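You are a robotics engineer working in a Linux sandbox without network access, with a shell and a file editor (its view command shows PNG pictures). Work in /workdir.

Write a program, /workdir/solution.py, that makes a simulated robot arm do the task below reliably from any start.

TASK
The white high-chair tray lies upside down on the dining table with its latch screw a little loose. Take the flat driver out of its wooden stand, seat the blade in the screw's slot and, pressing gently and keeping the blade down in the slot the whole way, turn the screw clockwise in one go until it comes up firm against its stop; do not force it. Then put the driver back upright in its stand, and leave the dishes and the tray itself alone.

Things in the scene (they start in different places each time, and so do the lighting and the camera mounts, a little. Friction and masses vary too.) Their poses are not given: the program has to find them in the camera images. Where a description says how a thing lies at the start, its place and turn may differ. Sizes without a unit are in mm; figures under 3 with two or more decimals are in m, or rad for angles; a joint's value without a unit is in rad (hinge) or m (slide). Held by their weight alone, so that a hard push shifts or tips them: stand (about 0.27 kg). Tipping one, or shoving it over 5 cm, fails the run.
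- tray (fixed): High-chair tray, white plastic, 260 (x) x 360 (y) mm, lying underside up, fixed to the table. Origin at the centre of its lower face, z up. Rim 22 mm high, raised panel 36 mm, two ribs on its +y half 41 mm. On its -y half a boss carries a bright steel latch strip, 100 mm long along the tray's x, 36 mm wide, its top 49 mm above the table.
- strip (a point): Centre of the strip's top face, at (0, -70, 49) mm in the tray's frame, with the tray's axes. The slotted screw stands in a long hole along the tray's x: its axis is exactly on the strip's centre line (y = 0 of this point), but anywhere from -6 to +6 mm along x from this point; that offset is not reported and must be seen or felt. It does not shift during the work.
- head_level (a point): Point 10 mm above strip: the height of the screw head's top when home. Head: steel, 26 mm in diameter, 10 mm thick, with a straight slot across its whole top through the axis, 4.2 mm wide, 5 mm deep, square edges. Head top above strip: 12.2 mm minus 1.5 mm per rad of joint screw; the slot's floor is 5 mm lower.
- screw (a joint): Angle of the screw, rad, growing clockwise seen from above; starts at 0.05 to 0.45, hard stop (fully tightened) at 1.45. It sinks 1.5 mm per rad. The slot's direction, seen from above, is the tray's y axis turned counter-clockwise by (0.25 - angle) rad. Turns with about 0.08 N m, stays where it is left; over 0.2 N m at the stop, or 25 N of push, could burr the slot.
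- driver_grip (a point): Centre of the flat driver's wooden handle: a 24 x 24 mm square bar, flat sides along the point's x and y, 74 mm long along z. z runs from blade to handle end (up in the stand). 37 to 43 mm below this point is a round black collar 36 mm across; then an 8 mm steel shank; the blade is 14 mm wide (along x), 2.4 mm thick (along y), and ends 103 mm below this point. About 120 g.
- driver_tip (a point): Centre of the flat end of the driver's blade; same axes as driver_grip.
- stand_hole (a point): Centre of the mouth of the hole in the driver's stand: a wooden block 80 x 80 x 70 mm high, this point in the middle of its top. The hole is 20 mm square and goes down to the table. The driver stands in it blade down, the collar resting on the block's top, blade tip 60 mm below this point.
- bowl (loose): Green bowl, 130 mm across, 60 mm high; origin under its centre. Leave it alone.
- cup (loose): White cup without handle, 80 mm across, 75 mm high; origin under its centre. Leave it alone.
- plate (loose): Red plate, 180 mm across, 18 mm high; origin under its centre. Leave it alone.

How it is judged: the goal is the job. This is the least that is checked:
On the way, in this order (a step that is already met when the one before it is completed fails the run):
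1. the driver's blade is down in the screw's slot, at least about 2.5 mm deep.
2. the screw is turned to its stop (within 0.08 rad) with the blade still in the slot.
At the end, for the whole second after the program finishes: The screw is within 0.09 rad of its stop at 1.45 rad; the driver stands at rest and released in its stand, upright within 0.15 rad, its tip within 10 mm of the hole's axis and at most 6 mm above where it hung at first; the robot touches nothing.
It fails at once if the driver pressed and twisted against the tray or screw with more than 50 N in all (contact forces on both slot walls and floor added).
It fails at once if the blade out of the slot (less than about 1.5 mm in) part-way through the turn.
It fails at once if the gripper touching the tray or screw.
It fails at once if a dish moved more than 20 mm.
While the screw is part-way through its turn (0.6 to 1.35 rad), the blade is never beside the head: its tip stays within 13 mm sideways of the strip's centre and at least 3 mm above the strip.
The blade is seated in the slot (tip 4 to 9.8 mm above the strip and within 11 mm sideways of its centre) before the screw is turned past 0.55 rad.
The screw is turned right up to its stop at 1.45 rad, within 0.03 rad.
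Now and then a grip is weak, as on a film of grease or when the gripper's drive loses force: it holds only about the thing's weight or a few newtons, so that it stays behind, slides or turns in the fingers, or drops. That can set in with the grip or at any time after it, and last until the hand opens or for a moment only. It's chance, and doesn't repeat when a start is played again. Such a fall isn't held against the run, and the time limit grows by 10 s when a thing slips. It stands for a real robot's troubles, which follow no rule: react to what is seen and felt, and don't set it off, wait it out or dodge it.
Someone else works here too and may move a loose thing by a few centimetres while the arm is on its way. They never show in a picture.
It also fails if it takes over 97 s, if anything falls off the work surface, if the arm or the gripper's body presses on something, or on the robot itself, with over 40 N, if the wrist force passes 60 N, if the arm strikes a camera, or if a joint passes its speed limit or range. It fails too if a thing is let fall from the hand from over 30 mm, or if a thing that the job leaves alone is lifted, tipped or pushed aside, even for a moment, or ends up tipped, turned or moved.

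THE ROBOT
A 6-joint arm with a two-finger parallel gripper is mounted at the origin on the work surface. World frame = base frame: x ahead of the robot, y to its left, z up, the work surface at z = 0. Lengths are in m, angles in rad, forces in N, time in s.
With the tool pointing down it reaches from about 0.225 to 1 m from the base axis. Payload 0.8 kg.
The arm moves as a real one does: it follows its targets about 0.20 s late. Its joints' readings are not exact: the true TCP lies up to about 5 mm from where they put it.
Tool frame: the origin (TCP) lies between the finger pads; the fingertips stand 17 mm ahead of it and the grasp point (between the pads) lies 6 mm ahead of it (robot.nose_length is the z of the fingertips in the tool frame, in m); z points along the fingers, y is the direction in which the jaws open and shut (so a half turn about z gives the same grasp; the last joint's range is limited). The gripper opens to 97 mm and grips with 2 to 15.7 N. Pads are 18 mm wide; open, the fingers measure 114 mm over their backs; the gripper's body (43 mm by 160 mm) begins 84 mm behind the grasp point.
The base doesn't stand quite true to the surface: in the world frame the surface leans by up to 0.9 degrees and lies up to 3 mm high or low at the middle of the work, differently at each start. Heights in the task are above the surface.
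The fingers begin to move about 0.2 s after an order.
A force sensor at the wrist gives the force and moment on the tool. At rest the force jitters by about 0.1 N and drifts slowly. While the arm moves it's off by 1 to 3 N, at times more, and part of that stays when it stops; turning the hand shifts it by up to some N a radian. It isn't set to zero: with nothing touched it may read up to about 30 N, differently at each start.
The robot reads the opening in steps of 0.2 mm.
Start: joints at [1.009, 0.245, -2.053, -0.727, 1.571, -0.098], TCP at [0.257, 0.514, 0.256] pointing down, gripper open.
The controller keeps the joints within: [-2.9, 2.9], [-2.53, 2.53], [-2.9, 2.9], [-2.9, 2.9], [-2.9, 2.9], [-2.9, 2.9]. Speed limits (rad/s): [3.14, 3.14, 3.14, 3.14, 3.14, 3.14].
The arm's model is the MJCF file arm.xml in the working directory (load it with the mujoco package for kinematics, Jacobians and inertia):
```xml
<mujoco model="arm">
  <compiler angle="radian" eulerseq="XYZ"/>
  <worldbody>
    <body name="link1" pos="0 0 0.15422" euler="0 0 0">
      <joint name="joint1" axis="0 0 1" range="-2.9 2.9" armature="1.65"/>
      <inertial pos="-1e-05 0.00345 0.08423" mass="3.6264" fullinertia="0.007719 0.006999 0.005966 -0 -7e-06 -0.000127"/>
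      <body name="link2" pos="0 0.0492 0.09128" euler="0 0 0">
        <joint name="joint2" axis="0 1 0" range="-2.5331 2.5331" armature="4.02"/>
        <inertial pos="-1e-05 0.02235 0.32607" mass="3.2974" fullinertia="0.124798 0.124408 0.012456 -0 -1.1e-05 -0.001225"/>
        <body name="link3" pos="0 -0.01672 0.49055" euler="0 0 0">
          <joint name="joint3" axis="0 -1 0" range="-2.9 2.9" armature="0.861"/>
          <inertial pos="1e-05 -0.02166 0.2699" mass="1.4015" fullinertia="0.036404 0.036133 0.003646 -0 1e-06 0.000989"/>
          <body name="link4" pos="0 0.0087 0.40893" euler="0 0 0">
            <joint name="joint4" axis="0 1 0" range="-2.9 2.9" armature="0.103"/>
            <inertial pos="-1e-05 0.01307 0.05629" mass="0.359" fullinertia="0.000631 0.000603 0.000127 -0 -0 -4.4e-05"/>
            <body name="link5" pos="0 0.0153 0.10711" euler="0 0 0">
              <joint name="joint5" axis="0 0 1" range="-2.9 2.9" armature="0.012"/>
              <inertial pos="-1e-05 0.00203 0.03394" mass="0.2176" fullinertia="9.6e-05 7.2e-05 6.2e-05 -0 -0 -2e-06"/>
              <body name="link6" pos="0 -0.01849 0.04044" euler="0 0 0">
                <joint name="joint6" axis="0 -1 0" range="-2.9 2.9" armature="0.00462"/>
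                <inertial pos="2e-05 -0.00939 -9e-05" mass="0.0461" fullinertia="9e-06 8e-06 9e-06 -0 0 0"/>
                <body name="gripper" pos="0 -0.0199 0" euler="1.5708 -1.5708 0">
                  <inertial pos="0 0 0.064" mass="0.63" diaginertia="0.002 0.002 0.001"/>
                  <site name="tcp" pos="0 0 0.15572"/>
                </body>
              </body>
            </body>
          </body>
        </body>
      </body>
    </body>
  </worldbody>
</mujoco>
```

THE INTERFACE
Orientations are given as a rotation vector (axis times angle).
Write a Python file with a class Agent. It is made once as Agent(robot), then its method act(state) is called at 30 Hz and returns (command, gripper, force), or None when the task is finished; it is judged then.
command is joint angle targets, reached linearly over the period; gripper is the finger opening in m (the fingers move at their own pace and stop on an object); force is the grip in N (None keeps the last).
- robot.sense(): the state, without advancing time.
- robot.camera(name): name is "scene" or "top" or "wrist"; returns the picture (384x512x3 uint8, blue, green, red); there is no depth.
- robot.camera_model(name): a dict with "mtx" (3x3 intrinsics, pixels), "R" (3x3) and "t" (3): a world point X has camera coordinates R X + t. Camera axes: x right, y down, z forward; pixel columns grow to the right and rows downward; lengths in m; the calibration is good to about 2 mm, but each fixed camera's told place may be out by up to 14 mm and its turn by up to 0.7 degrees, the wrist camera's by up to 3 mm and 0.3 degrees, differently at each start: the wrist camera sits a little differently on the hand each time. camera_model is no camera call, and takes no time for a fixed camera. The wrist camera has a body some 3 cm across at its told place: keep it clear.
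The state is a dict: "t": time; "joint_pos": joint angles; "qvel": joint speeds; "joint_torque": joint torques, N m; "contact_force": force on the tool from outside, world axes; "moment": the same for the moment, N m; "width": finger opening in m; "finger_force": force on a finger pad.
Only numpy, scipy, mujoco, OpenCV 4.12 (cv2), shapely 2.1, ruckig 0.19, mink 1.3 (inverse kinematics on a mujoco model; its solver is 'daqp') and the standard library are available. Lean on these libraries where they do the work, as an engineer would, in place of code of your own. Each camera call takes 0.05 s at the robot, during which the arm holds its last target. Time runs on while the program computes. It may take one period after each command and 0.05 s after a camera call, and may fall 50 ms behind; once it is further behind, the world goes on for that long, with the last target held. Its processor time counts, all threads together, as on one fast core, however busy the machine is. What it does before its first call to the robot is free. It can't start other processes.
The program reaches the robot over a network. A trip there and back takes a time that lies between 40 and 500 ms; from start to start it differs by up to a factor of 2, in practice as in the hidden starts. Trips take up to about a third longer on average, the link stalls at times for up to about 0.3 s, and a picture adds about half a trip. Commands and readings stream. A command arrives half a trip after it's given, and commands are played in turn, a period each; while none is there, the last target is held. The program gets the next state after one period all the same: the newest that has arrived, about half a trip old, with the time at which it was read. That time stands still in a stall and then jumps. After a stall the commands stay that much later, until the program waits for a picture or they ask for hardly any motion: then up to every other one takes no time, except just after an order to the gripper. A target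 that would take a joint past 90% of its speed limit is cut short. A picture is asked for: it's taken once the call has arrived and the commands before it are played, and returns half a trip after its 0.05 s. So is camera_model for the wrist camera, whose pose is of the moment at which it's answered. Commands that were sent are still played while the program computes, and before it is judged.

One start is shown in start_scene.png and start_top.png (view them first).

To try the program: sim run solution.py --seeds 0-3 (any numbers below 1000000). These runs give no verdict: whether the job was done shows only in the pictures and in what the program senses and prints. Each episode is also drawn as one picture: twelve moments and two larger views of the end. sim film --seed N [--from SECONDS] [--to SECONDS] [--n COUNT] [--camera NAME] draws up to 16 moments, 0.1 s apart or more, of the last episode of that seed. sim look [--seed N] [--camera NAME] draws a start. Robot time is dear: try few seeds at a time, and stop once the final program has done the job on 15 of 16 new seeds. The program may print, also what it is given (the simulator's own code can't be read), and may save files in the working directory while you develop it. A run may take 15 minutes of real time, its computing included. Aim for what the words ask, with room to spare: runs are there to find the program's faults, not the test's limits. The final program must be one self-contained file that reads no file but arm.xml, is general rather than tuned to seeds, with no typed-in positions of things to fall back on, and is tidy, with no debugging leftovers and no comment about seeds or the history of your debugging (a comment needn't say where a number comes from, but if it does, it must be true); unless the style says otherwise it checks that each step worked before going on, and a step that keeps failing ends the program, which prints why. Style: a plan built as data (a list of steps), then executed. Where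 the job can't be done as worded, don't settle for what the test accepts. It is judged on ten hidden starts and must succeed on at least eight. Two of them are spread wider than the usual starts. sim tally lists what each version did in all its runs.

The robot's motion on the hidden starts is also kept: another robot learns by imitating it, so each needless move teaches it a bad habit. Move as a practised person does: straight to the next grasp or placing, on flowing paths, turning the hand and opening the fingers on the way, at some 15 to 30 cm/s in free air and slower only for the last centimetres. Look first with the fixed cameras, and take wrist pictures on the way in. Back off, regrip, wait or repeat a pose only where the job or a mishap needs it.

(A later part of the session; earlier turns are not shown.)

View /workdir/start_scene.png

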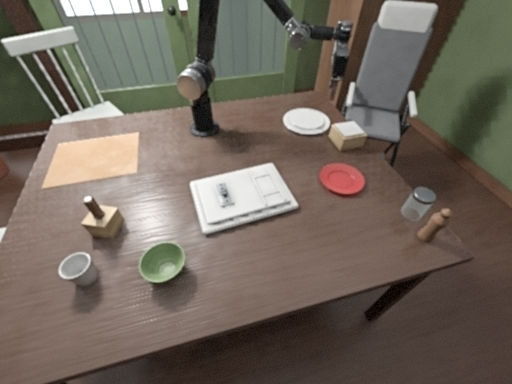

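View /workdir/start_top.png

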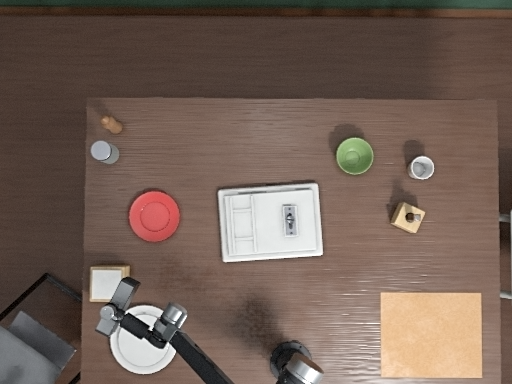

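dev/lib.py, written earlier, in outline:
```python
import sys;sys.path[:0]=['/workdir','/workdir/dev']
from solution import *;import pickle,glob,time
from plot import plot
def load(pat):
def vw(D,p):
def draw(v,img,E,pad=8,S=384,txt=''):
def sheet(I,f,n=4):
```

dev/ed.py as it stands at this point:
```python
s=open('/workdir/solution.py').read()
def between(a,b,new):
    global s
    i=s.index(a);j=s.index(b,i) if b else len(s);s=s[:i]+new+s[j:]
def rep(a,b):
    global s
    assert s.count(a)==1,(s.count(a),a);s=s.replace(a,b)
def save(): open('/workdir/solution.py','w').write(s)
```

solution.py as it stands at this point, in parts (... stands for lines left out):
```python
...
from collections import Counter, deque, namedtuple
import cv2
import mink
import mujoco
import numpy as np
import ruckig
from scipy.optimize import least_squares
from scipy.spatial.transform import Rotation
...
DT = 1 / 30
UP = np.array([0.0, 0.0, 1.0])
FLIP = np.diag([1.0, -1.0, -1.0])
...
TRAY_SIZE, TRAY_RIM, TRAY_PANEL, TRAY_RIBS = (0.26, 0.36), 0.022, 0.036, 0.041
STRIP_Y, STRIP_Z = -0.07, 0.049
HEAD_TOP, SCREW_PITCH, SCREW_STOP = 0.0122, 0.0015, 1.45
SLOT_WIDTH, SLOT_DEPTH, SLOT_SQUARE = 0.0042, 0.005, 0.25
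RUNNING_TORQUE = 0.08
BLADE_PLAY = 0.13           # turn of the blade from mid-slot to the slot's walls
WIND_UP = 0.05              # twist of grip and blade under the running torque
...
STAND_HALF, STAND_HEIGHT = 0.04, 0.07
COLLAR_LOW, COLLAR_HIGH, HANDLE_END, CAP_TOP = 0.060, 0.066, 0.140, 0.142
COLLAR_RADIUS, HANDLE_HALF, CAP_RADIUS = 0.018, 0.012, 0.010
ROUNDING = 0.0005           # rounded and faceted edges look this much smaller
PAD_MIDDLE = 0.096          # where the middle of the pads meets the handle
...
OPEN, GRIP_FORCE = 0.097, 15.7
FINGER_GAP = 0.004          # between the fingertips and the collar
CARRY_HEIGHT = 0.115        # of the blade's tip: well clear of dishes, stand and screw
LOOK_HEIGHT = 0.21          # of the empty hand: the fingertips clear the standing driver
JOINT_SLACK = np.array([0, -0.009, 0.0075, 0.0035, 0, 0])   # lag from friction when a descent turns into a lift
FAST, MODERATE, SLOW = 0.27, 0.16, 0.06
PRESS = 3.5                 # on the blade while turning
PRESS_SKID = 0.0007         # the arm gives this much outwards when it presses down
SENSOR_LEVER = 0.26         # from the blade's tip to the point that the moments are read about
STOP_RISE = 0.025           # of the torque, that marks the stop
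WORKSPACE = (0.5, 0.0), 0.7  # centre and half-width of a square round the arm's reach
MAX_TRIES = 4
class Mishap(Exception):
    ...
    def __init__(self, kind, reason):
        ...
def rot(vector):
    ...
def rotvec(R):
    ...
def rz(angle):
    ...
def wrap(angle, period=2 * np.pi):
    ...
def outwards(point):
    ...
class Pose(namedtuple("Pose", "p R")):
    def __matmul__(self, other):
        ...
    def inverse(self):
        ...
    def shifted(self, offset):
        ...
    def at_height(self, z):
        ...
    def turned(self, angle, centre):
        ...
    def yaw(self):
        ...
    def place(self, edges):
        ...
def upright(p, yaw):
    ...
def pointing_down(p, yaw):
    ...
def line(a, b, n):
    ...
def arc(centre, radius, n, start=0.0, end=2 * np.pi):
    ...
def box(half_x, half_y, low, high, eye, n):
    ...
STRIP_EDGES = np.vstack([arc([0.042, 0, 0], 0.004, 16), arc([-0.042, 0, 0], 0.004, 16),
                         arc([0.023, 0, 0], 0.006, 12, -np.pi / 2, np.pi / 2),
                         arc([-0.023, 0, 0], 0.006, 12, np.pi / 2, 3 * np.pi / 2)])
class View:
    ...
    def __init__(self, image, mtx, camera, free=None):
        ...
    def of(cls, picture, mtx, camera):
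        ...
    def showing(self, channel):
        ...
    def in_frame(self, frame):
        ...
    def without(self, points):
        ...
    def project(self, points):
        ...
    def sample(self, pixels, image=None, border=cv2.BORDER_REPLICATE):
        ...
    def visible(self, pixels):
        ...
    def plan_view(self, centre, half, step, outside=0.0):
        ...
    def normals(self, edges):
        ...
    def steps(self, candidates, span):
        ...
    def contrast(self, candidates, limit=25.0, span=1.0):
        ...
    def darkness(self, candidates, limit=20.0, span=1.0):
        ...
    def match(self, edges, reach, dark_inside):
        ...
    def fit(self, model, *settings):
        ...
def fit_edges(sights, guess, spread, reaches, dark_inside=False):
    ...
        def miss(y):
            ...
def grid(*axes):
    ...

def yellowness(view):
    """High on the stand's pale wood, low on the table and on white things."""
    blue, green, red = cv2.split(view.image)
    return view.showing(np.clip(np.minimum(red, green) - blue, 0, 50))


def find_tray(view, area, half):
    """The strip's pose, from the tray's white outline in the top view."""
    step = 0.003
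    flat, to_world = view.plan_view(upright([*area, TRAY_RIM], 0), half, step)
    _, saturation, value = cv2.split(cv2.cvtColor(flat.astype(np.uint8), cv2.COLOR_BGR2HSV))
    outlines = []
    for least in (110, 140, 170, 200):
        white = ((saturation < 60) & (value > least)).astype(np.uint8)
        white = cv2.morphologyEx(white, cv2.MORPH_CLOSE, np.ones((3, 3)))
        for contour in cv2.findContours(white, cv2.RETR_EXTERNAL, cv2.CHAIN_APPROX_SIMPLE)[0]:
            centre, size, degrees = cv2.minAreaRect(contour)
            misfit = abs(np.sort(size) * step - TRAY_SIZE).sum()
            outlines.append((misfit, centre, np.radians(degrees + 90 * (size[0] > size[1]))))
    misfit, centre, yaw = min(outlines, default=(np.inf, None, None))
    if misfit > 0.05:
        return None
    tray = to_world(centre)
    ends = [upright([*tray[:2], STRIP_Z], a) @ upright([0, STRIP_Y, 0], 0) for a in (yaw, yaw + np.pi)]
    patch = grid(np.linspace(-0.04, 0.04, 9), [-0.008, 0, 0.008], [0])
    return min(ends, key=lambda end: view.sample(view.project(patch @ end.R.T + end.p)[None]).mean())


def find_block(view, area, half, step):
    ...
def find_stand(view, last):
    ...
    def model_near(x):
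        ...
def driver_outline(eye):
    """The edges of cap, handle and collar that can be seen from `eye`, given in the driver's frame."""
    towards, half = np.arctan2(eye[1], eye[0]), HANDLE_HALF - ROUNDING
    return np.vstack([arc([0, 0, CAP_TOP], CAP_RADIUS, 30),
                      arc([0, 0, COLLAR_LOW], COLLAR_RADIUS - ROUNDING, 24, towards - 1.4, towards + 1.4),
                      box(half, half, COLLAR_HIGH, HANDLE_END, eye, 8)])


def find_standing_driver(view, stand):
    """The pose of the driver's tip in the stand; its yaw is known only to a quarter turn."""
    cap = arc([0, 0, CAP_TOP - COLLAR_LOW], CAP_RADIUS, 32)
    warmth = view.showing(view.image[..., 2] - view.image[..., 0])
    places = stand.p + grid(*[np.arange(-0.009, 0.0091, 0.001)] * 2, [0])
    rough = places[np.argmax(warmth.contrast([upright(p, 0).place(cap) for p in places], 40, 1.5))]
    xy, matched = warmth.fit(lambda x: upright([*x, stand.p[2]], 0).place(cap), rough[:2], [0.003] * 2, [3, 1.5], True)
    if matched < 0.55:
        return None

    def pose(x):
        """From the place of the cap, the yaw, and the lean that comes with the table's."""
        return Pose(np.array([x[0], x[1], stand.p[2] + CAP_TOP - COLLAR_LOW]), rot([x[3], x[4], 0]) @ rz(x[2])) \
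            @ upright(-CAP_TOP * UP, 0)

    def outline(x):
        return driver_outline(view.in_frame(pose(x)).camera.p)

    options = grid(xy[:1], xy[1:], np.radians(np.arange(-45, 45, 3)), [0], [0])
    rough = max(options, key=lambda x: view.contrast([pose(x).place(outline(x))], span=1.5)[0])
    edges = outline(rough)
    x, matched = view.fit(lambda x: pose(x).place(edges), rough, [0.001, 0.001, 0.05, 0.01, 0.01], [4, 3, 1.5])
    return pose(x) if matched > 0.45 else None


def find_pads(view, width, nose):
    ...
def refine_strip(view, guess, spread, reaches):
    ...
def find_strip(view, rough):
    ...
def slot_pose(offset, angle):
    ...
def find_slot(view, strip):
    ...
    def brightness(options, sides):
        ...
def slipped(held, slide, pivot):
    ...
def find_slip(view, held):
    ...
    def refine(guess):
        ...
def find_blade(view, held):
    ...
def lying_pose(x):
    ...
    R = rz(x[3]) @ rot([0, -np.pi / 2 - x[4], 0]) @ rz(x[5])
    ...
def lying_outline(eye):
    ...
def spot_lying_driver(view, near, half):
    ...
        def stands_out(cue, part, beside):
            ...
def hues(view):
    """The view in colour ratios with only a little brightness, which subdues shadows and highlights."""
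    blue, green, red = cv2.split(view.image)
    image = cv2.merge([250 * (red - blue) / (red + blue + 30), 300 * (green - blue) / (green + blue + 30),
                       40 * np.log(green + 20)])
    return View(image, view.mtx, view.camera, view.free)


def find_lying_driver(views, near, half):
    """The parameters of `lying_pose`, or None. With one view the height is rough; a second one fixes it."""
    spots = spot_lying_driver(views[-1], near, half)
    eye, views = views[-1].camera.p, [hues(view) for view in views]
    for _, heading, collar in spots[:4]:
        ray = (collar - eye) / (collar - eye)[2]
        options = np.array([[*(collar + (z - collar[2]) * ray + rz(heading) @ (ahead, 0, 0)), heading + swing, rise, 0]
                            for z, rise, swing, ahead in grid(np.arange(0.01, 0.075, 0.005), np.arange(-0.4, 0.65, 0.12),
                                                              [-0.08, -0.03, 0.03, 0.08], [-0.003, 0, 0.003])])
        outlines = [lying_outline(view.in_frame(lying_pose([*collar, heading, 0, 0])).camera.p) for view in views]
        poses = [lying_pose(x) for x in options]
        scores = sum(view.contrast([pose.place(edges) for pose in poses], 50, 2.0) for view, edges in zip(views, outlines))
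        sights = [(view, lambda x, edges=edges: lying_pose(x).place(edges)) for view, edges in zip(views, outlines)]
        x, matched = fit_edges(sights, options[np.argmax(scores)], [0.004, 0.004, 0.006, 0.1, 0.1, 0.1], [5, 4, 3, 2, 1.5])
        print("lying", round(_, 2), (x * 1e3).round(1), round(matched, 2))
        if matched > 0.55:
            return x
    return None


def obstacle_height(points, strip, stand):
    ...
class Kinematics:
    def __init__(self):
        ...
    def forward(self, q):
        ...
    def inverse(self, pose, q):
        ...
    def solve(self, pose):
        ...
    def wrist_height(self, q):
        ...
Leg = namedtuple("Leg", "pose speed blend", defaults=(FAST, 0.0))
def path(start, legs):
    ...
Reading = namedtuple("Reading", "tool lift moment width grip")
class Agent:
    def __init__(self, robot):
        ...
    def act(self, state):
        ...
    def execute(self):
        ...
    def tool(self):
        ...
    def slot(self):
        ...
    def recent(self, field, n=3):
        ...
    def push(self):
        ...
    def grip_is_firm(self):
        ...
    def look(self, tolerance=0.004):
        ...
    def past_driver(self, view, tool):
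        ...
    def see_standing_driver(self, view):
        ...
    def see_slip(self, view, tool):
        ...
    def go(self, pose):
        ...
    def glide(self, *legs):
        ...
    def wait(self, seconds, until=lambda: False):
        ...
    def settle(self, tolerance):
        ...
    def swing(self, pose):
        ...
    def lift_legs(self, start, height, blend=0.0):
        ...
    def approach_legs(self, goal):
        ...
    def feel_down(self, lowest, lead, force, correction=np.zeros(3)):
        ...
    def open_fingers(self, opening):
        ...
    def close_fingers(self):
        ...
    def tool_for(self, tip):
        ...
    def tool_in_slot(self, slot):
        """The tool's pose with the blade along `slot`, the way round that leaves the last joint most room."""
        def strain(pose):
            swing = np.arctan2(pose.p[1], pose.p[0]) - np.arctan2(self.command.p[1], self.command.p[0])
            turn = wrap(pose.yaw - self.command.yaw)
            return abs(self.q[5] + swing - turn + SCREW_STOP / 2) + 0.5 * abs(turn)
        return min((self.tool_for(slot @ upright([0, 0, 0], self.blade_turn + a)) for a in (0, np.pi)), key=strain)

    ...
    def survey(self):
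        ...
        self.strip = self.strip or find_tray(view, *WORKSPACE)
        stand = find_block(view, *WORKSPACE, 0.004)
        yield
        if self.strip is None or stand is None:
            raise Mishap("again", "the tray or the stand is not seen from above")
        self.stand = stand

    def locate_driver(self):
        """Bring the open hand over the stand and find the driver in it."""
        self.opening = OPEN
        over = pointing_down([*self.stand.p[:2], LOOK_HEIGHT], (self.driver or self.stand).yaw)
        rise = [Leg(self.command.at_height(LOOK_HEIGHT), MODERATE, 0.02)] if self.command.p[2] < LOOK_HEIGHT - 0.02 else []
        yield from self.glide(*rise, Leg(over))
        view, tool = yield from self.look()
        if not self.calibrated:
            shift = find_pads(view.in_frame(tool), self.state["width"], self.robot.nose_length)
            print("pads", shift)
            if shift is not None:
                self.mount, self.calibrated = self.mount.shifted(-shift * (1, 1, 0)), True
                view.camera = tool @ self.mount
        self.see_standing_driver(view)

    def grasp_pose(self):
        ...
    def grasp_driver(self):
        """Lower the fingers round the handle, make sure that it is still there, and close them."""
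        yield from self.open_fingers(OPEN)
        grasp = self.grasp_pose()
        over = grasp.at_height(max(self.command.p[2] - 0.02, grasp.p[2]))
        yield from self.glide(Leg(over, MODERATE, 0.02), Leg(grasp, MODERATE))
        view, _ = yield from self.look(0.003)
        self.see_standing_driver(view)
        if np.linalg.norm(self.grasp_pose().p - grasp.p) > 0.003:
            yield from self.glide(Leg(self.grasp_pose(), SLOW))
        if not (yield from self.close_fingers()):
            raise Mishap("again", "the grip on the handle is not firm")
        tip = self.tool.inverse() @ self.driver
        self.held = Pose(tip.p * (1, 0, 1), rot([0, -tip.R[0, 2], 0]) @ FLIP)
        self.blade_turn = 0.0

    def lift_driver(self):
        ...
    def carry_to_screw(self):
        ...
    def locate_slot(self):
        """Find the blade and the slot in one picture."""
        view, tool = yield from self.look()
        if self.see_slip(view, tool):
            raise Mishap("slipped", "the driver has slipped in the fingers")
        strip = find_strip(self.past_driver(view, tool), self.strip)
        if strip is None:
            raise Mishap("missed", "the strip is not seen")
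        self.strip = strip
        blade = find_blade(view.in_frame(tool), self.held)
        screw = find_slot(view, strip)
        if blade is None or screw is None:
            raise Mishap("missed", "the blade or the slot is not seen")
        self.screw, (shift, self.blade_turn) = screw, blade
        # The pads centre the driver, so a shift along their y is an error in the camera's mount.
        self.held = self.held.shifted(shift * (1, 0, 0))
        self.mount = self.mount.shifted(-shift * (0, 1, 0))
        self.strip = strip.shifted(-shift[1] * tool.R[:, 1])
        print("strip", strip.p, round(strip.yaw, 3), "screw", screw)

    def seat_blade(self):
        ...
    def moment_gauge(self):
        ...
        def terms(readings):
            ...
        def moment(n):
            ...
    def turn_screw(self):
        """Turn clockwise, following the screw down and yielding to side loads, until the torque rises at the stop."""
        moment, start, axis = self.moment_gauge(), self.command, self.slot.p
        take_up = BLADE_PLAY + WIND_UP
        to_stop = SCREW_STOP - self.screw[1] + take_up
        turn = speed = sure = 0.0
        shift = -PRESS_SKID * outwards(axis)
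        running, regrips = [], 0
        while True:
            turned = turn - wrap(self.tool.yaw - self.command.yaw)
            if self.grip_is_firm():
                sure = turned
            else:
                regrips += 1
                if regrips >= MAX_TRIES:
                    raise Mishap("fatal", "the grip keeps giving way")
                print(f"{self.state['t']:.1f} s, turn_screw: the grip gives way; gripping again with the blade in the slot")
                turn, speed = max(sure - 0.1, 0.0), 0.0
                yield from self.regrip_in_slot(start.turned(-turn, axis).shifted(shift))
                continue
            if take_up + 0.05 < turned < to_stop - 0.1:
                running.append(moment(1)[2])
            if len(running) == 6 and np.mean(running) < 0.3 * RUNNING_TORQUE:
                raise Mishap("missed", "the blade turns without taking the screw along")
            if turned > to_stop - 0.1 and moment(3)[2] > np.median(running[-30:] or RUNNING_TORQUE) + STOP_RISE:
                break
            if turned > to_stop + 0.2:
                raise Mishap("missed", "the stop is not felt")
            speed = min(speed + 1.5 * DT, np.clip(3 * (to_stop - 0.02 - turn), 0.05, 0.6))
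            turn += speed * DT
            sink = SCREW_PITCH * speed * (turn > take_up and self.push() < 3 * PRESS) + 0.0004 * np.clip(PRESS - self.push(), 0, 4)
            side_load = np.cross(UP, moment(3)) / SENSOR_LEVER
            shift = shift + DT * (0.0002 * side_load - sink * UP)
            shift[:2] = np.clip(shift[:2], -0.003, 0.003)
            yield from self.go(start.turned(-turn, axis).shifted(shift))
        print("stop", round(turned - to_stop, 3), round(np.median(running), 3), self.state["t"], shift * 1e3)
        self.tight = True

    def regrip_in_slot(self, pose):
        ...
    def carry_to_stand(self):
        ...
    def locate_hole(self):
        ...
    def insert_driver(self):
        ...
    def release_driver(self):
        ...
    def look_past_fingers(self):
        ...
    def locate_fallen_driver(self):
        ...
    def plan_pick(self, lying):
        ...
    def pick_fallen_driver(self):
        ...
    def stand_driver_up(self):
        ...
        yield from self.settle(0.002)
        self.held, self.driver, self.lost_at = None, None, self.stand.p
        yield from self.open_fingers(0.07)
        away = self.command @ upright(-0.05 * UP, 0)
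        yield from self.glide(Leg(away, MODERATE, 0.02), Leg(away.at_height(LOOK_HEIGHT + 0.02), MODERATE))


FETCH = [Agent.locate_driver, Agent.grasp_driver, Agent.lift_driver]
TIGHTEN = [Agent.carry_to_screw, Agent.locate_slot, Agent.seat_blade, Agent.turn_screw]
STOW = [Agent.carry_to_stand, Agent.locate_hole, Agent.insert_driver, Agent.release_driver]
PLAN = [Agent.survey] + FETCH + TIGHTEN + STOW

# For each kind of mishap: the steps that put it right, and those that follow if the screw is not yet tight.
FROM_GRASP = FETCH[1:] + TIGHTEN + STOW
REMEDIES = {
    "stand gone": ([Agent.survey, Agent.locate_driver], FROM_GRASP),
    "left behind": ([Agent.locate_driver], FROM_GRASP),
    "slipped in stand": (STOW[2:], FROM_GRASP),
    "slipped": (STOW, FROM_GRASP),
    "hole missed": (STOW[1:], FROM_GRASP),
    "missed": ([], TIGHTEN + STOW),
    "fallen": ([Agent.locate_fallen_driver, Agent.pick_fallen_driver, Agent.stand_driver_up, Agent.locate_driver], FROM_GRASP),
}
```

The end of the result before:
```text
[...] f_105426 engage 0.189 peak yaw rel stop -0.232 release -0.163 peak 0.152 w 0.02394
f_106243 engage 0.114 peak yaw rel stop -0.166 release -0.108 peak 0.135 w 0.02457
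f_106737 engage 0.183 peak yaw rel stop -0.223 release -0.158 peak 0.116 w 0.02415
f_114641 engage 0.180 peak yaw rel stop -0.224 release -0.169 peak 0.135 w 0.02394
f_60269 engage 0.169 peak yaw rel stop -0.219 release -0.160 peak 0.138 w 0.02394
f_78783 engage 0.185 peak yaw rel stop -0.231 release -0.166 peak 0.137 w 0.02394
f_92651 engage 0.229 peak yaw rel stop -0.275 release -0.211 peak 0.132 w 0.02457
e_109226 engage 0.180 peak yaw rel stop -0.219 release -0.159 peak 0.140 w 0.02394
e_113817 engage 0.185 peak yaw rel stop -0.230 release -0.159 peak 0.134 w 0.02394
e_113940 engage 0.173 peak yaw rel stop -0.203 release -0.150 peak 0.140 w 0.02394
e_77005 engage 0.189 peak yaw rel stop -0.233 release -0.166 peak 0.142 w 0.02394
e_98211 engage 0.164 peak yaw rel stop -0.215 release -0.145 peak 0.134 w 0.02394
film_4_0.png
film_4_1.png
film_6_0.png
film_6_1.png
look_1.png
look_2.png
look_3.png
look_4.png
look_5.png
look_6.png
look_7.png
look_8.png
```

```bash
cd /workdir; cat > dev/b16.py <<'E'
from lib import *
import io,contextlib
half=.0115
edges = np.vstack([arc([0, 0, CAP_TOP], CAP_RADIUS, 24, -2, 2),arc([0, 0, COLLAR_LOW], COLLAR_RADIUS - ROUNDING, 20, -1.4, 0.8)]+ [line([half, -0.009, z], [half, 0.009, z], 16) for z in (COLLAR_HIGH, HANDLE_END)])
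I=[]
for n,D in [x for a in sys.argv[1:] for x in load(a)]:
    out=[]
    for p in D['pics']:
        if p['cam']!='wrist':continue
        tool=K.forward(p['st']['joint_pos']);v=View.of(p['img'],D['models']['wrist']['mtx'],tool@Pose(*p['mount']))
        if p['name']=='grasp_driver':
            with contextlib.redirect_stdout(io.StringIO()): s=find_stand(v,Pose(*p['stand']));d=find_standing_driver(v,s)
            out.append('grasp %.3f'%wrap(d.yaw-tool.yaw,np.pi/2))
            if len(I)<12:I.append(draw(v,p['img'],d.place(driver_outline(v.in_frame(d).camera.p)),txt=n))
        if p['name'] in('lift_driver','locate_slot','locate_hole'):
            held=Pose(*p['held']);v=v.in_frame(tool)
            x,q=v.fit(lambda x:(slipped(held,x[0],x[1])@upright([0,0,0],x[3])).shifted([0,x[2],0]).place(edges),[0]*4,[.002,.02,.001,.03],[4,2,1.5]);out.append('%s %.3f w%.1f'%(p['name'][-4:],x[3],p['st']['width']*1e3))
    print(n,*out)
sheet(I,'m.png')
E
python dev/b16.py f_ b_ a_
```

View /workdir/m.png

```text
f_103791 grasp -0.010 iver 0.003 w23.9 slot 0.001 w23.9 hole 0.003 w23.9
f_105426 grasp -0.111 iver -0.054 w23.9 slot 0.017 w23.9 hole 0.052 w23.9
f_106243 grasp -0.228 iver -0.054 w24.6 slot -0.053 w24.6 hole 0.211 w24.6
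f_106737 grasp 0.010 iver 0.038 w23.9 slot 0.011 w23.9 hole -0.002 w23.9
f_114641 grasp 0.024 iver 0.017 w23.9 slot 0.031 w23.9 hole 0.001 w23.9
f_60269 grasp -0.004 iver 0.013 w23.9 slot 0.009 w23.9 hole 0.016 w23.9
f_78783 grasp 0.008 iver 0.004 w23.9 slot 0.007 w23.9 hole -0.000 w23.9
f_92651 grasp 0.048 iver 0.049 w24.6 slot 0.050 w24.6 hole -0.011 w24.6
b_101378 grasp -0.037 iver -0.015 w24.2 slot -0.008 w24.2 hole -0.021 w23.9
b_59953 grasp -0.113 iver 0.007 w23.9 slot 0.003 w23.9 hole -0.001 w23.9
b_65304 grasp -0.036 iver -0.026 w23.9 slot -0.005 w23.9 hole -0.017 w23.9
b_87746 grasp -0.008 iver 0.010 w23.9 slot 0.003 w23.9 hole -0.009 w23.9
a_104781 grasp -0.010 slot 0.006 w23.9
a_127845 grasp -0.066 slot -0.043 w24.4
a_80702 grasp -0.045 slot 0.005 w23.9
a_86900 grasp 0.030 slot 0.041 w24.2 slot 0.030 w24.2
```

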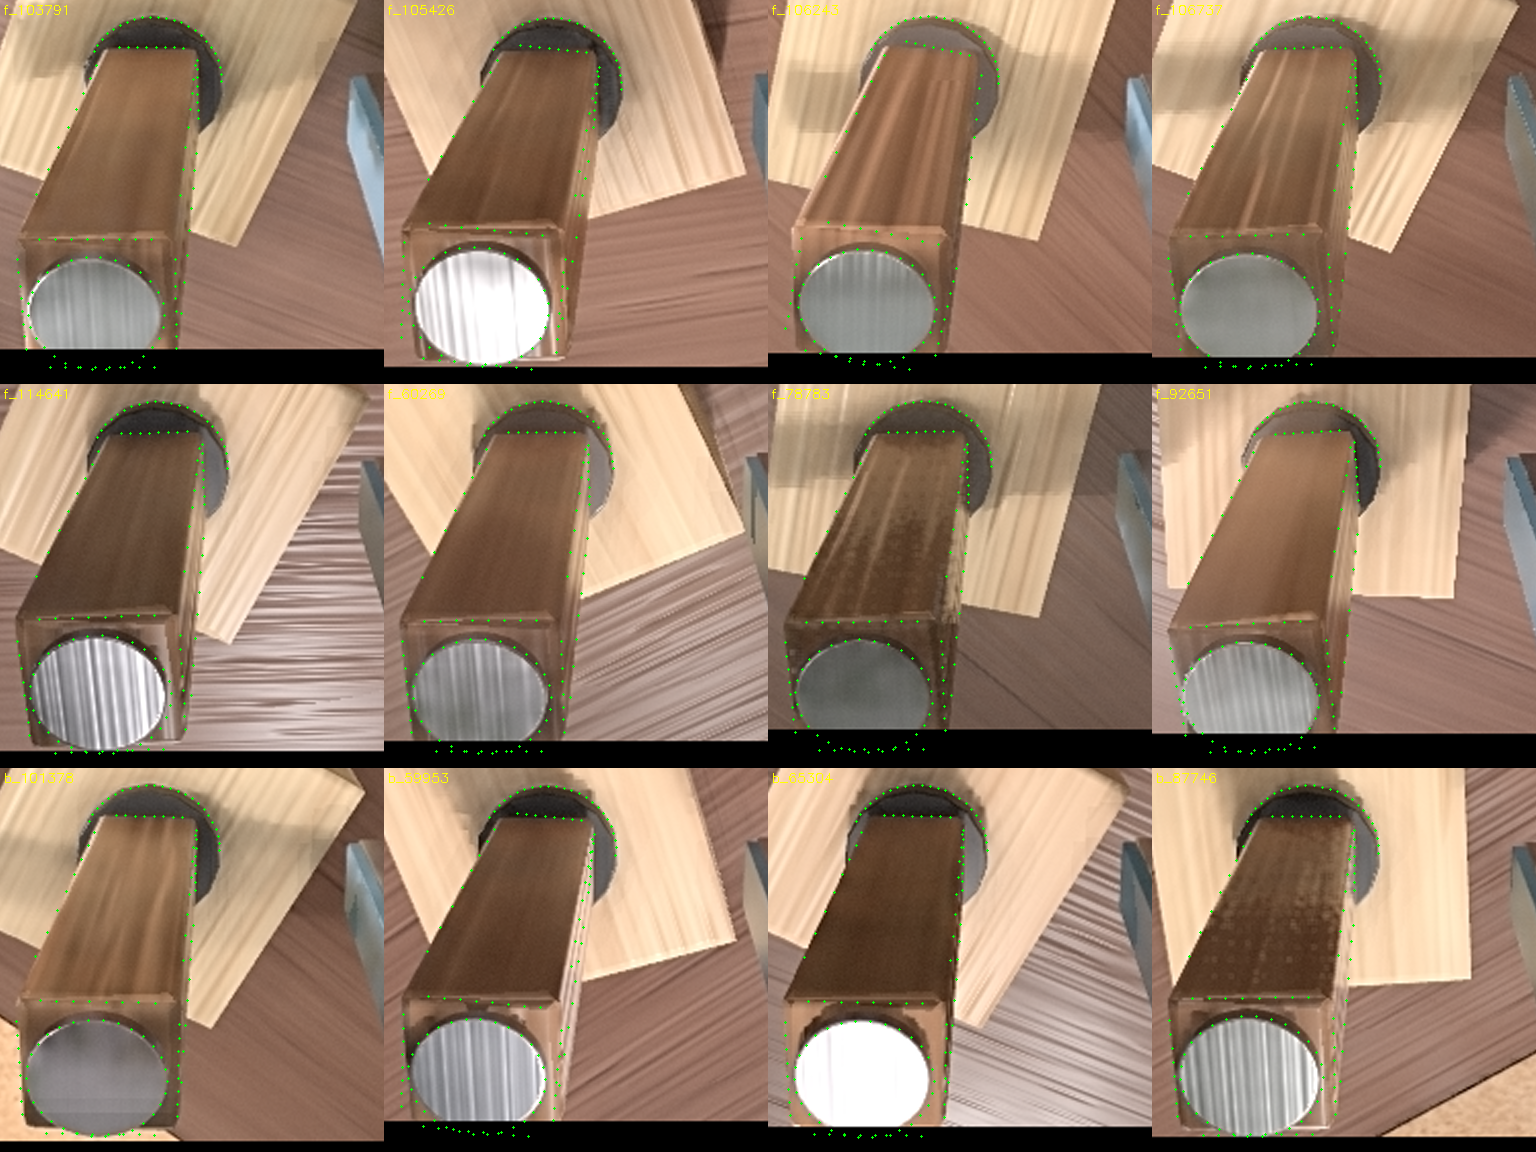

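```bash
cd /workdir; cat > dev/edit6.py <<'E'
from ed import *
rep('''def find_standing_driver(''','''def find_twist(view, driver, most):
    """The turn about its axis from the pose `driver` at which the handle's near ends show as the sharpest lines."""
    view, half = view.in_frame(driver), HANDLE_HALF - ROUNDING
    twists, sharpness = np.arange(-most, most + 0.001, 0.01), 0
    for face in np.arange(4) * np.pi / 2:
        if view.camera.p @ rz(face)[:, 0] < 0.03:
            continue
        for z in (COLLAR_HIGH, HANDLE_END):
            band = grid(np.linspace(-0.003, 0.003, 25), np.linspace(-0.009, 0.009, 24), [0])
            points = np.array([(band @ rz(twist).T + (half, 0, z)) @ rz(face).T for twist in twists])
            profile = view.sample(view.project(points)).reshape(len(twists), 24, 25, 3).mean(axis=1)
            energy = ((np.diff(profile, axis=1) * np.hanning(24)[:, None] ** 0.5) ** 2).sum(axis=(1, 2))
            sharpness = sharpness + energy / (energy.max() + 20)
    return twists[np.argmax(sharpness)]


def find_standing_driver(''')
rep("    return pose(x) if matched > 0.45 else None","    return pose(x) @ upright([0, 0, 0], find_twist(view, pose(x), 0.25)) if matched > 0.45 else None")
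save()
E
(cd dev; python edit6.py); cat > dev/b16.py <<'E'
from lib import *
import io,contextlib
for n,D in [x for a in sys.argv[1:] for x in load(a)]:
    out=[];gy=K.forward([p for p in D['pics'] if p['name']=='grasp_driver'][0]['q']).yaw
    for p in D['pics']:
        if p['cam']!='wrist':continue
        v,tool=vw(D,p)
        if p['name'] in('grasp_driver','locate_driver'):
            with contextlib.redirect_stdout(io.StringIO()): s=find_stand(v,Pose(*p['stand']));d=find_standing_driver(v,s)
            out.append('%s %.3f'%(p['name'][:5],wrap(d.yaw-gy,np.pi/2)))
        if p['name'] in('lift_driver','locate_slot','locate_hole'):
            out.append('| %.2f w%.1f'%(find_twist(v.in_frame(tool),Pose(*p['held']),.15),p['st']['width']*1e3))
    print(n,*out)
E
python dev/b16.py f_ b_ a_ d_
```

```text
f_103791 locat 0.008 grasp -0.000 | 0.00 w23.9 | 0.01 w23.9 | 0.00 w23.9
f_105426 locat -0.001 grasp 0.016 | -0.01 w23.9 | 0.00 w23.9 | 0.00 w23.9
f_106243 locat -0.058 grasp -0.067 | -0.05 w24.6 | -0.05 w24.6 | -0.05 w24.6
f_106737 locat 0.029 grasp 0.030 | 0.05 w23.9 | 0.01 w23.9 | 0.08 w23.9
f_114641 locat 0.010 grasp 0.014 | 0.01 w23.9 | 0.01 w23.9 | 0.01 w23.9
f_60269 locat -0.030 grasp 0.025 | 0.00 w23.9 | 0.01 w23.9 | 0.00 w23.9
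f_78783 locat 0.049 grasp 0.039 | 0.02 w23.9 | 0.01 w23.9 | 0.02 w23.9
f_92651 locat 0.126 grasp 0.077 | 0.05 w24.6 | 0.05 w24.6 | 0.05 w24.6
b_101378 locat -0.048 grasp -0.007 | -0.02 w24.2 | -0.01 w24.2 | -0.01 w23.9
b_59953 locat -0.050 grasp -0.024 | -0.01 w23.9 | 0.01 w23.9 | 0.00 w23.9
Traceback (most recent call last):
  File "/workdir/dev/b16.py", line 10, in <module>
    out.append('%s %.3f'%(p['name'][:5],wrap(d.yaw-gy,np.pi/2)))
                                             ^^^^^
AttributeError: 'NoneType' object has no attribute 'yaw'
```

```bash
cd /workdir; cat > dev/b17.py <<'E'
from lib import *
import io,contextlib,solution
Q=[];old=solution.fit_edges
def spy(*a,**k):
    r=old(*a,**k);Q.append(round(float(r[1]),2));return r
solution.fit_edges=spy;I=[]
for n,D in [x for a in sys.argv[1:] for x in load(a)]:
    out=[]
    for p in D['pics']:
        if p['cam']!='wrist' or p['name'] not in('grasp_driver','locate_driver','release_driver','locate_fallen_driver'):continue
        v,tool=vw(D,p)
        with contextlib.redirect_stdout(io.StringIO()): s=find_stand(v,Pose(*p['stand']))
        if s is None:
            out.append(p['name'][7]+':nostand');continue
        Q.clear();d=find_standing_driver(v,s);out.append(('NEG' if 'fallen' in p['name'] else p['name'][:1])+str(Q)+('' if d else 'X'))
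        if (d is None)!=('fallen' in p['name']): I.append(draw(v,p['img'],s.place(box(.04,.04,-.07,0,v.in_frame(s).camera.p,16)),30,txt=n))
    print(n,*out)
if I:sheet(I,'m.png')
E
python dev/b17.py a_ b_ d_ e_ f_
```

```text
a_104781 l[1.0, 0.86] g[0.92, 0.77] r[1.0, 0.86]
a_127845 l[1.0, 0.89] g[1.0, 0.88] r[1.0, 0.79]
a_80702 l[0.94, 0.89] g[0.77, 0.83] r[1.0, 0.8]
a_86900 l[0.94, 0.9] g[1.0, 0.84] r[1.0, 0.81]
b_101378 l[1.0, 0.76] g[0.69, 0.81] r[1.0, 0.97]
b_59953 l[1.0, 0.89] g[0.96, 0.77] r[1.0, 0.8]
b_65304 l[1.0, 0.87] g[0.54]X r[0.84, 0.79]
b_87746 l[1.0, 0.89] g[0.97, 0.85] r[1.0, 0.9]
d_109226 l[1.0, 0.93] g[1.0, 0.86] NEG[0.0]X f:nostand
d_113817 l[1.0, 0.83] g[0.92, 0.81] NEG[0.0]X f:nostand
d_113940 l[1.0, 0.86] g[0.92, 0.81] NEG[0.16]X NEG[0.0]X
d_77005 l[1.0, 0.9] g[1.0, 0.68] NEG[0.19]X f:nostand
d_98211 l[1.0, 0.86] g[0.67, 0.74] NEG[0.16]X NEG[0.0]X
e_109226 l[1.0, 0.93] g[0.95, 0.84] NEG[0.0]X f:nostand l[1.0, 0.88] g[0.96, 0.79] l[1.0, 0.89] g[1.0, 0.66] r[1.0, 0.87]
e_113817 l[1.0, 0.84] g[0.92, 0.79] NEG[0.0]X f:nostand f:nostand l[1.0, 0.84] g[0.62, 0.79] r[1.0, 0.85]
e_113940 l[1.0, 0.86] g[0.88, 0.8] NEG[0.0]X NEG[0.29]X NEG[0.0]X NEG[0.19]X l[1.0, 0.86] g[0.81, 0.72] r[1.0, 0.83]
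e_77005 l[1.0, 0.85] g[1.0, 0.86] NEG[0.0]X NEG[0.0]X l[1.0, 0.85] g[0.84, 0.92] r[1.0, 0.85]
e_98211 l[1.0, 0.87] g[0.93, 0.79] NEG[0.22]X NEG[0.0]X l[1.0, 0.9] g[0.71, 0.82] r[1.0, 0.83]
f_103791 l[1.0, 0.85] g[0.64, 0.8] r[0.97, 0.83]
f_105426 l[0.88, 0.87] g[0.81, 0.68] r[1.0, 0.79]
f_106243 l[1.0, 0.8] g[1.0, 0.7] r[1.0, 0.79]
f_106737 l[1.0, 0.85] g[0.92, 0.75] r[1.0, 0.83]
f_114641 l[1.0, 0.87] g[0.67, 0.78] r[1.0, 0.81]
f_60269 l[0.91, 0.84] g[0.96, 0.86] r[1.0, 0.84]
f_78783 l[1.0, 0.75] g[0.95, 0.79] r[1.0, 0.84]
f_92651 l[1.0, 0.86] g[0.95, 0.78] r[1.0, 0.87]
```

```bash
cd /workdir; cat > dev/edit7.py <<'E'
from ed import *
rep("    warmth = view.showing(view.image[..., 2] - view.image[..., 0])\n","    warmth = view.showing(hues(view).image[..., 0])\n")
rep("    if matched < 0.55:\n        return None\n\n    def pose","    if matched < 0.45:\n        return None\n\n    def pose")
i=s.index("def hues");j=s.index("def find_lying_driver");h=s[i:j]
between("def hues","def find_lying_driver","")
rep("def find_tray(",h+"def find_tray(")
rep('''        if np.linalg.norm(self.grasp_pose().p - grasp.p) > 0.003:
            yield from self.glide(Leg(self.grasp_pose(), SLOW))
''','''        if np.linalg.norm(self.grasp_pose().p - grasp.p) > 0.003:
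            yield from self.glide(Leg(self.grasp_pose(), SLOW))
            yield from self.settle(0.002)
        self.opening = 0.0
        yield from self.glide(Leg(pointing_down(self.command.p, self.driver.yaw), SLOW))
''')
rep("self.blade_turn + a)","a - self.blade_turn)")
rep('''        self.screw, (shift, self.blade_turn) = screw, blade
''','''        self.screw, (shift, self.blade_turn) = screw, blade
        if self.recent("width") > 2 * HANDLE_HALF:      # the handle is wedged askew between the pads
            self.blade_turn += find_twist(view.in_frame(tool), self.held, 0.1)
''')
between("            if take_up + 0.05 < turned","            if turned > to_stop + 0.2",'''            if turned < to_stop - 0.1 and moment(3)[2] > 0.5 * RUNNING_TORQUE:
                running.append(moment(1)[2])
            if not running and take_up + 0.2 < turned < to_stop - 0.1:
                raise Mishap("missed", "the blade turns without taking the screw along")
            if turned > to_stop - 0.1 and moment(3)[2] > np.median(running[-30:] or RUNNING_TORQUE) + STOP_RISE:
                break
''')
between("            sink = SCREW","            side_load",'''            follow = SCREW_PITCH * speed * (turn > take_up) * np.clip(2.8 - self.push() / PRESS, 0, 1)
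            sink = follow + 0.0004 * np.clip(PRESS - self.push(), 0, 4)
''')
save()
E
sed -i 's/^from ed import \*/from ed import *\nimport ed/; s/^i=s.index("def hues").*/s=ed.s;h=s[s.index("def hues"):s.index("def find_lying_driver")]/' dev/edit7.py; (cd dev; python edit7.py); python dev/b17.py b_ e_ f_
cat > dev/b18.py <<'E'
from lib import *
for n,D in [x for a in sys.argv[1:] for x in load(a)]:
    P=D['pics'];print(n,'stand',(P[2]['stand'][0]-P[1]['stand'][0])[:2]*1e3,'strip',(P[-1]['strip'][0]-P[1]['strip'][0])[:2]*1e3,'later',(P[-1]['stand'][0]-P[2]['stand'][0])[:2]*1e3)
E
python dev/b18.py a_ b_ e_ f_
mkdir -p looks; for s in $(seq 100 139); do f=$(sim look --seed $s --camera top | awk '{print $2}'); mv $f looks/$s.png; done
```

```bash
cd /workdir; cat > dev/b19.py <<'E'
from lib import *
D=next(load('f_'))[1];m=D['models']['top'];cam=Pose(m['t'],m['R']).inverse();I=[]
for f in sorted(glob.glob('looks/*.png')):
    im=cv2.imread(f);v=View.of(im,m['mtx'],cam);t=find_tray(v,*WORKSPACE);s=find_block(v,*WORKSPACE,.004)
    def sc(v):
        import solution;R=[];o=cv2.minMaxLoc
        class C:
            def __getattr__(s,k): return getattr(cv2,k)
            def minMaxLoc(s,a): r=o(a);R.append(r[1]);return r
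        solution.cv2=C();b=find_block(v,*WORKSPACE,.004);solution.cv2=cv2;return max(R),b
    a,_=sc(v);w=View(v.image.copy(),v.mtx,v.camera);u=v.project(s.p).astype(int);w.image[u[1]-22:u[1]+22,u[0]-22:u[0]+22]=(80,90,120);b,o=sc(w)
    print(f[6:9],t and (t.p[:2],round(t.yaw,2)),s.p[:2],round(s.yaw,2),'score %.1f next %.1f'%(a,b),o and o.p[:2])
    for p,c in((t,(0,0,255)),(s,(255,0,0))):
        if p: cv2.circle(im,tuple(v.project(p.p).astype(int)),16,c,2)
    I.append(cv2.resize(im[90:,60:],None,fx=.55,fy=.55,interpolation=cv2.INTER_AREA))
sheet(I,'m.png',6)
E
python dev/b19.py
```

View /workdir/m.png

```text
b_101378 l[1.0, 0.79] g[0.78, 0.82] r[0.94, 0.95]
b_59953 l[0.94, 0.89] g[1.0, 0.89] r[1.0, 0.8]
b_65304 l[1.0, 0.86] g[0.85, 0.84] r[1.0, 0.79]
b_87746 l[0.88, 0.89] g[0.94, 0.85] r[0.91, 0.9]
e_109226 l[0.97, 0.93] g[0.95, 0.84] NEG[0.19]X f:nostand l[0.84, 0.88] g[0.96, 0.83] l[0.97, 0.89] g[1.0, 0.65] r[0.97, 0.87]
e_113817 l[1.0, 0.85] g[1.0, 0.79] NEG[0.0]X f:nostand f:nostand l[0.97, 0.83] g[0.92, 0.71] r[1.0, 0.84]
e_113940 l[0.91, 0.85] g[1.0, 0.8] NEG[0.19]X NEG[0.21]X NEG[0.0]X NEG[0.12]X l[0.91, 0.85] g[0.88, 0.69] r[0.97, 0.84]
e_77005 l[1.0, 0.84] g[0.96, 0.85] NEG[0.31]X NEG[0.19]X l[0.94, 0.83] g[0.84, 0.92] r[1.0, 0.87]
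e_98211 l[1.0, 0.88] g[0.89, 0.8] NEG[0.24]X NEG[0.0]X l[0.97, 0.87] g[0.89, 0.82] r[1.0, 0.86]
f_103791 l[0.97, 0.83] g[0.91, 0.79] r[0.97, 0.85]
f_105426 l[1.0, 0.85] g[0.75, 0.8] r[1.0, 0.8]
f_106243 l[1.0, 0.83] g[1.0, 0.73] r[1.0, 0.8]
f_106737 l[1.0, 0.83] g[1.0, 0.77] r[1.0, 0.84]
f_114641 l[0.97, 0.88] g[0.69, 0.79] r[0.97, 0.82]
f_60269 l[1.0, 0.84] g[1.0, 0.86] r[1.0, 0.86]
f_78783 l[0.94, 0.72] g[1.0, 0.79] r[1.0, 0.84]
f_92651 l[0.91, 0.87] g[0.78, 0.79] r[0.97, 0.87]
a_104781 stand [9.91 0.4 ] strip [10.29 -3.87] later [-1.37 -0.76]
a_127845 stand [  7.33 -23.71] strip [ 11.19 -27.67] later [-2.32  0.45]
a_80702 stand [-17.13  -2.77] strip [-15.24  -4.9 ] later [ 0.09 -0.34]
a_86900 stand [-1.86 19.71] strip [-0.42 13.22] later [-2.34  0.3 ]
b_101378 stand [ 0.07 -5.66] strip [ 1.29 -4.93] later [ 0.53 -0.93]
b_59953 stand [ 1.14 14.98] strip [-1.82  7.26] later [0.11 1.46]
b_65304 stand [-3.07 14.91] strip [ 2.68 11.86] later [-0.15 -0.4 ]
b_87746 stand [-9.76  7.39] strip [-4.84  1.  ] later [-1.08 -0.98]
e_109226 stand [13.44  2.45] strip [17.73 -0.55] later [-0.57  0.5 ]
e_113817 stand [-17.26  -9.62] strip [-18.53 -11.05] later [-1.17  0.84]
e_113940 stand [-15.68  -4.29] strip [-14.68  -6.09] later [-0.38  0.86]
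e_77005 stand [-0.16 -6.17] strip [ 3.1  -7.03] later [0.33 0.72]
e_98211 stand [ -2.83 -11.77] strip [ -6.73 -16.92] later [-0.12  0.02]
f_103791 stand [ -5.26 -14.32] strip [ -5.67 -12.79] later [1.91 0.09]
f_105426 stand [-16.36  -9.44] strip [-16.73 -15.84] later [-1.83  0.82]
f_106243 stand [ 6.42 15.78] strip [ 7.31 12.13] later [-0.56  0.28]
f_106737 stand [  0.33 -14.38] strip [  1.82 -11.87] later [ 0.33 -1.52]
f_114641 stand [ 15.85 -14.89] strip [ 18.87 -13.36] later [ 0.7  -0.83]
f_60269 stand [ 4.06 27.14] strip [ 3.88 16.81] later [-0.61  0.61]
f_78783 stand [-1.5  -8.66] strip [  2.64 -11.39] later [-0.28  0.09]
f_92651 stand [-19.03 -16.44] strip [-12.36 -16.49] later [ 0.07 -0.65]
```

```text
100 (array([0.47, 0.17]), np.float64(-0.22)) [ 0.43 -0.29] 0.0 score 15.0 next 10.0 [ 0.02 -0.33]
101 (array([0.61, 0.03]), np.float64(0.07)) [ 0.56 -0.21] 0.0 score 15.1 next 8.8 [ 0.02 -0.35]
102 (array([0.45, 0.04]), np.float64(-0.07)) [ 0.65 -0.14] 0.0 score 16.9 next 8.0 [0.77 0.7 ]
103 (array([ 0.64, -0.01]), np.float64(0.25)) [ 0.46 -0.33] 0.0 score 16.5 next 8.1 [ 0.04 -0.33]
104 (array([0.65, 0.09]), np.float64(-0.21)) [ 0.58 -0.32] 0.0 score 14.4 next 7.7 [ 0.01 -0.32]
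105 (array([0.63, 0.14]), np.float64(-0.0)) [ 0.57 -0.27] 0.0 score 14.1 next 9.3 [ 0.   -0.34]
106 (array([0.67, 0.08]), np.float64(0.03)) [ 0.42 -0.38] 0.0 score 10.0 next 7.7 [ 0.02 -0.36]
107 (array([0.58, 0.1 ]), np.float64(0.17)) [ 0.49 -0.31] 0.0 score 13.6 next 8.8 [ 0.04 -0.58]
108 (array([0.52, 0.04]), np.float64(-0.09)) [ 0.42 -0.3 ] 0.0 score 15.2 next 9.7 [-0.01 -0.34]
109 (array([0.53, 0.12]), np.float64(-0.1)) [ 0.39 -0.28] 0.0 score 14.2 next 8.5 [ 0.01 -0.31]
110 (array([0.57, 0.03]), np.float64(0.03)) [ 0.38 -0.4 ] 0.0 score 10.9 next 7.7 [ 0.21 -0.35]
111 (array([0.53, 0.03]), np.float64(0.13)) [ 0.44 -0.18] -0.39 score 14.3 next 7.8 [ 0.02 -0.34]
112 (array([0.6 , 0.05]), np.float64(-0.28)) [ 0.56 -0.34] 0.0 score 11.4 next 7.6 [ 0.02 -0.33]
113 (array([0.52, 0.13]), np.float64(0.09)) [ 0.41 -0.27] 0.0 score 12.6 next 7.7 [ 0.21 -0.35]
114 (array([ 0.62, -0.09]), np.float64(0.13)) [ 0.55 -0.33] -0.65 score 12.4 next 7.0 [ 0.02 -0.34]
115 (array([ 0.6 , -0.03]), np.float64(0.23)) [ 0.54 -0.39] 0.0 score 13.0 next 7.1 [ 0.03 -0.35]
116 (array([0.69, 0.18]), np.float64(0.32)) [ 0.54 -0.22] 0.0 score 9.9 next 7.5 [ 0.03 -0.35]
117 (array([0.52, 0.13]), np.float64(-0.05)) [ 0.39 -0.26] 0.0 score 12.3 next 7.2 [ 0.2  -0.34]
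118 (array([0.55, 0.16]), np.float64(-0.12)) [ 0.6  -0.29] 0.65 score 11.9 next 8.4 [ 0.04 -0.37]
119 (array([0.64, 0.1 ]), np.float64(-0.19)) [ 0.54 -0.33] 0.0 score 15.0 next 7.6 [ 0.02 -0.62]
120 (array([ 0.54, -0.  ]), np.float64(0.13)) [ 0.55 -0.34] 0.0 score 12.7 next 7.8 [ 0.02 -0.33]
121 (array([ 0.65, -0.02]), np.float64(0.09)) [ 0.44 -0.3 ] -0.79 score 10.0 next 6.3 [ 0.   -0.34]
122 (array([ 0.59, -0.02]), np.float64(-0.13)) [ 0.56 -0.37] 0.0 score 9.9 next 7.5 [ 0.04 -0.35]
123 (array([ 0.68, -0.02]), np.float64(-0.17)) [ 0.6  -0.34] 0.39 score 8.9 next 7.3 [ 0.02 -0.32]
124 (array([0.54, 0.13]), np.float64(0.18)) [ 0.58 -0.23] 0.0 score 14.9 next 6.6 [0.22 0.67]
125 (array([0.69, 0.06]), np.float64(-0.14)) [ 0.62 -0.21] 0.0 score 14.6 next 7.3 [0.22 0.67]
126 (array([0.7 , 0.19]), np.float64(0.32)) [ 0.52 -0.36] 0.0 score 11.9 next 8.8 [ 0.04 -0.34]
127 (array([ 0.63, -0.01]), np.float64(0.26)) [ 0.44 -0.24] 0.0 score 11.9 next 6.6 [ 0.2  -0.32]
128 (array([ 0.65, -0.02]), np.float64(-0.03)) [ 0.57 -0.32] -0.39 score 12.6 next 8.7 [ 0.04 -0.32]
129 (array([0.57, 0.1 ]), np.float64(0.28)) [ 0.5  -0.38] -0.52 score 11.4 next 8.4 [ 0.01 -0.37]
130 (array([0.55, 0.08]), np.float64(-0.05)) [ 0.53 -0.33] -0.52 score 8.7 next 6.7 [-0.   -0.31]
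131 (array([0.48, 0.16]), np.float64(-0.2)) [ 0.58 -0.26] 0.52 score 11.4 next 6.9 [ 0.02 -0.34]
132 (array([ 0.55, -0.  ]), np.float64(0.28)) [ 0.57 -0.27] 0.0 score 15.9 next 8.2 [ 0.21 -0.35]
133 (array([0.67, 0.  ]), np.float64(0.08)) [ 0.55 -0.3 ] 0.0 score 16.7 next 7.2 [ 0.2  -0.35]
134 (array([0.56, 0.08]), np.float64(0.2)) [ 0.43 -0.3 ] 0.0 score 11.8 next 7.3 [ 0.22 -0.32]
135 (array([0.53, 0.08]), np.float64(0.32)) [ 0.55 -0.2 ] 0.0 score 13.8 next 9.1 [ 0.   -0.34]
136 (array([0.54, 0.04]), np.float64(-0.05)) [ 0.57 -0.28] 0.39 score 12.5 next 8.7 [ 0.04 -0.34]
137 (array([ 0.7 , -0.07]), np.float64(0.12)) [ 0.52 -0.33] 0.39 score 10.2 next 7.3 [0.8 0.7]
138 (array([0.54, 0.05]), np.float64(0.31)) [ 0.45 -0.3 ] 0.39 score 13.7 next 9.3 [ 0.02 -0.33]
139 (array([ 0.65, -0.03]), np.float64(-0.26)) [ 0.47 -0.27] 0.0 score 13.0 next 7.5 [ 0.   -0.32]
```

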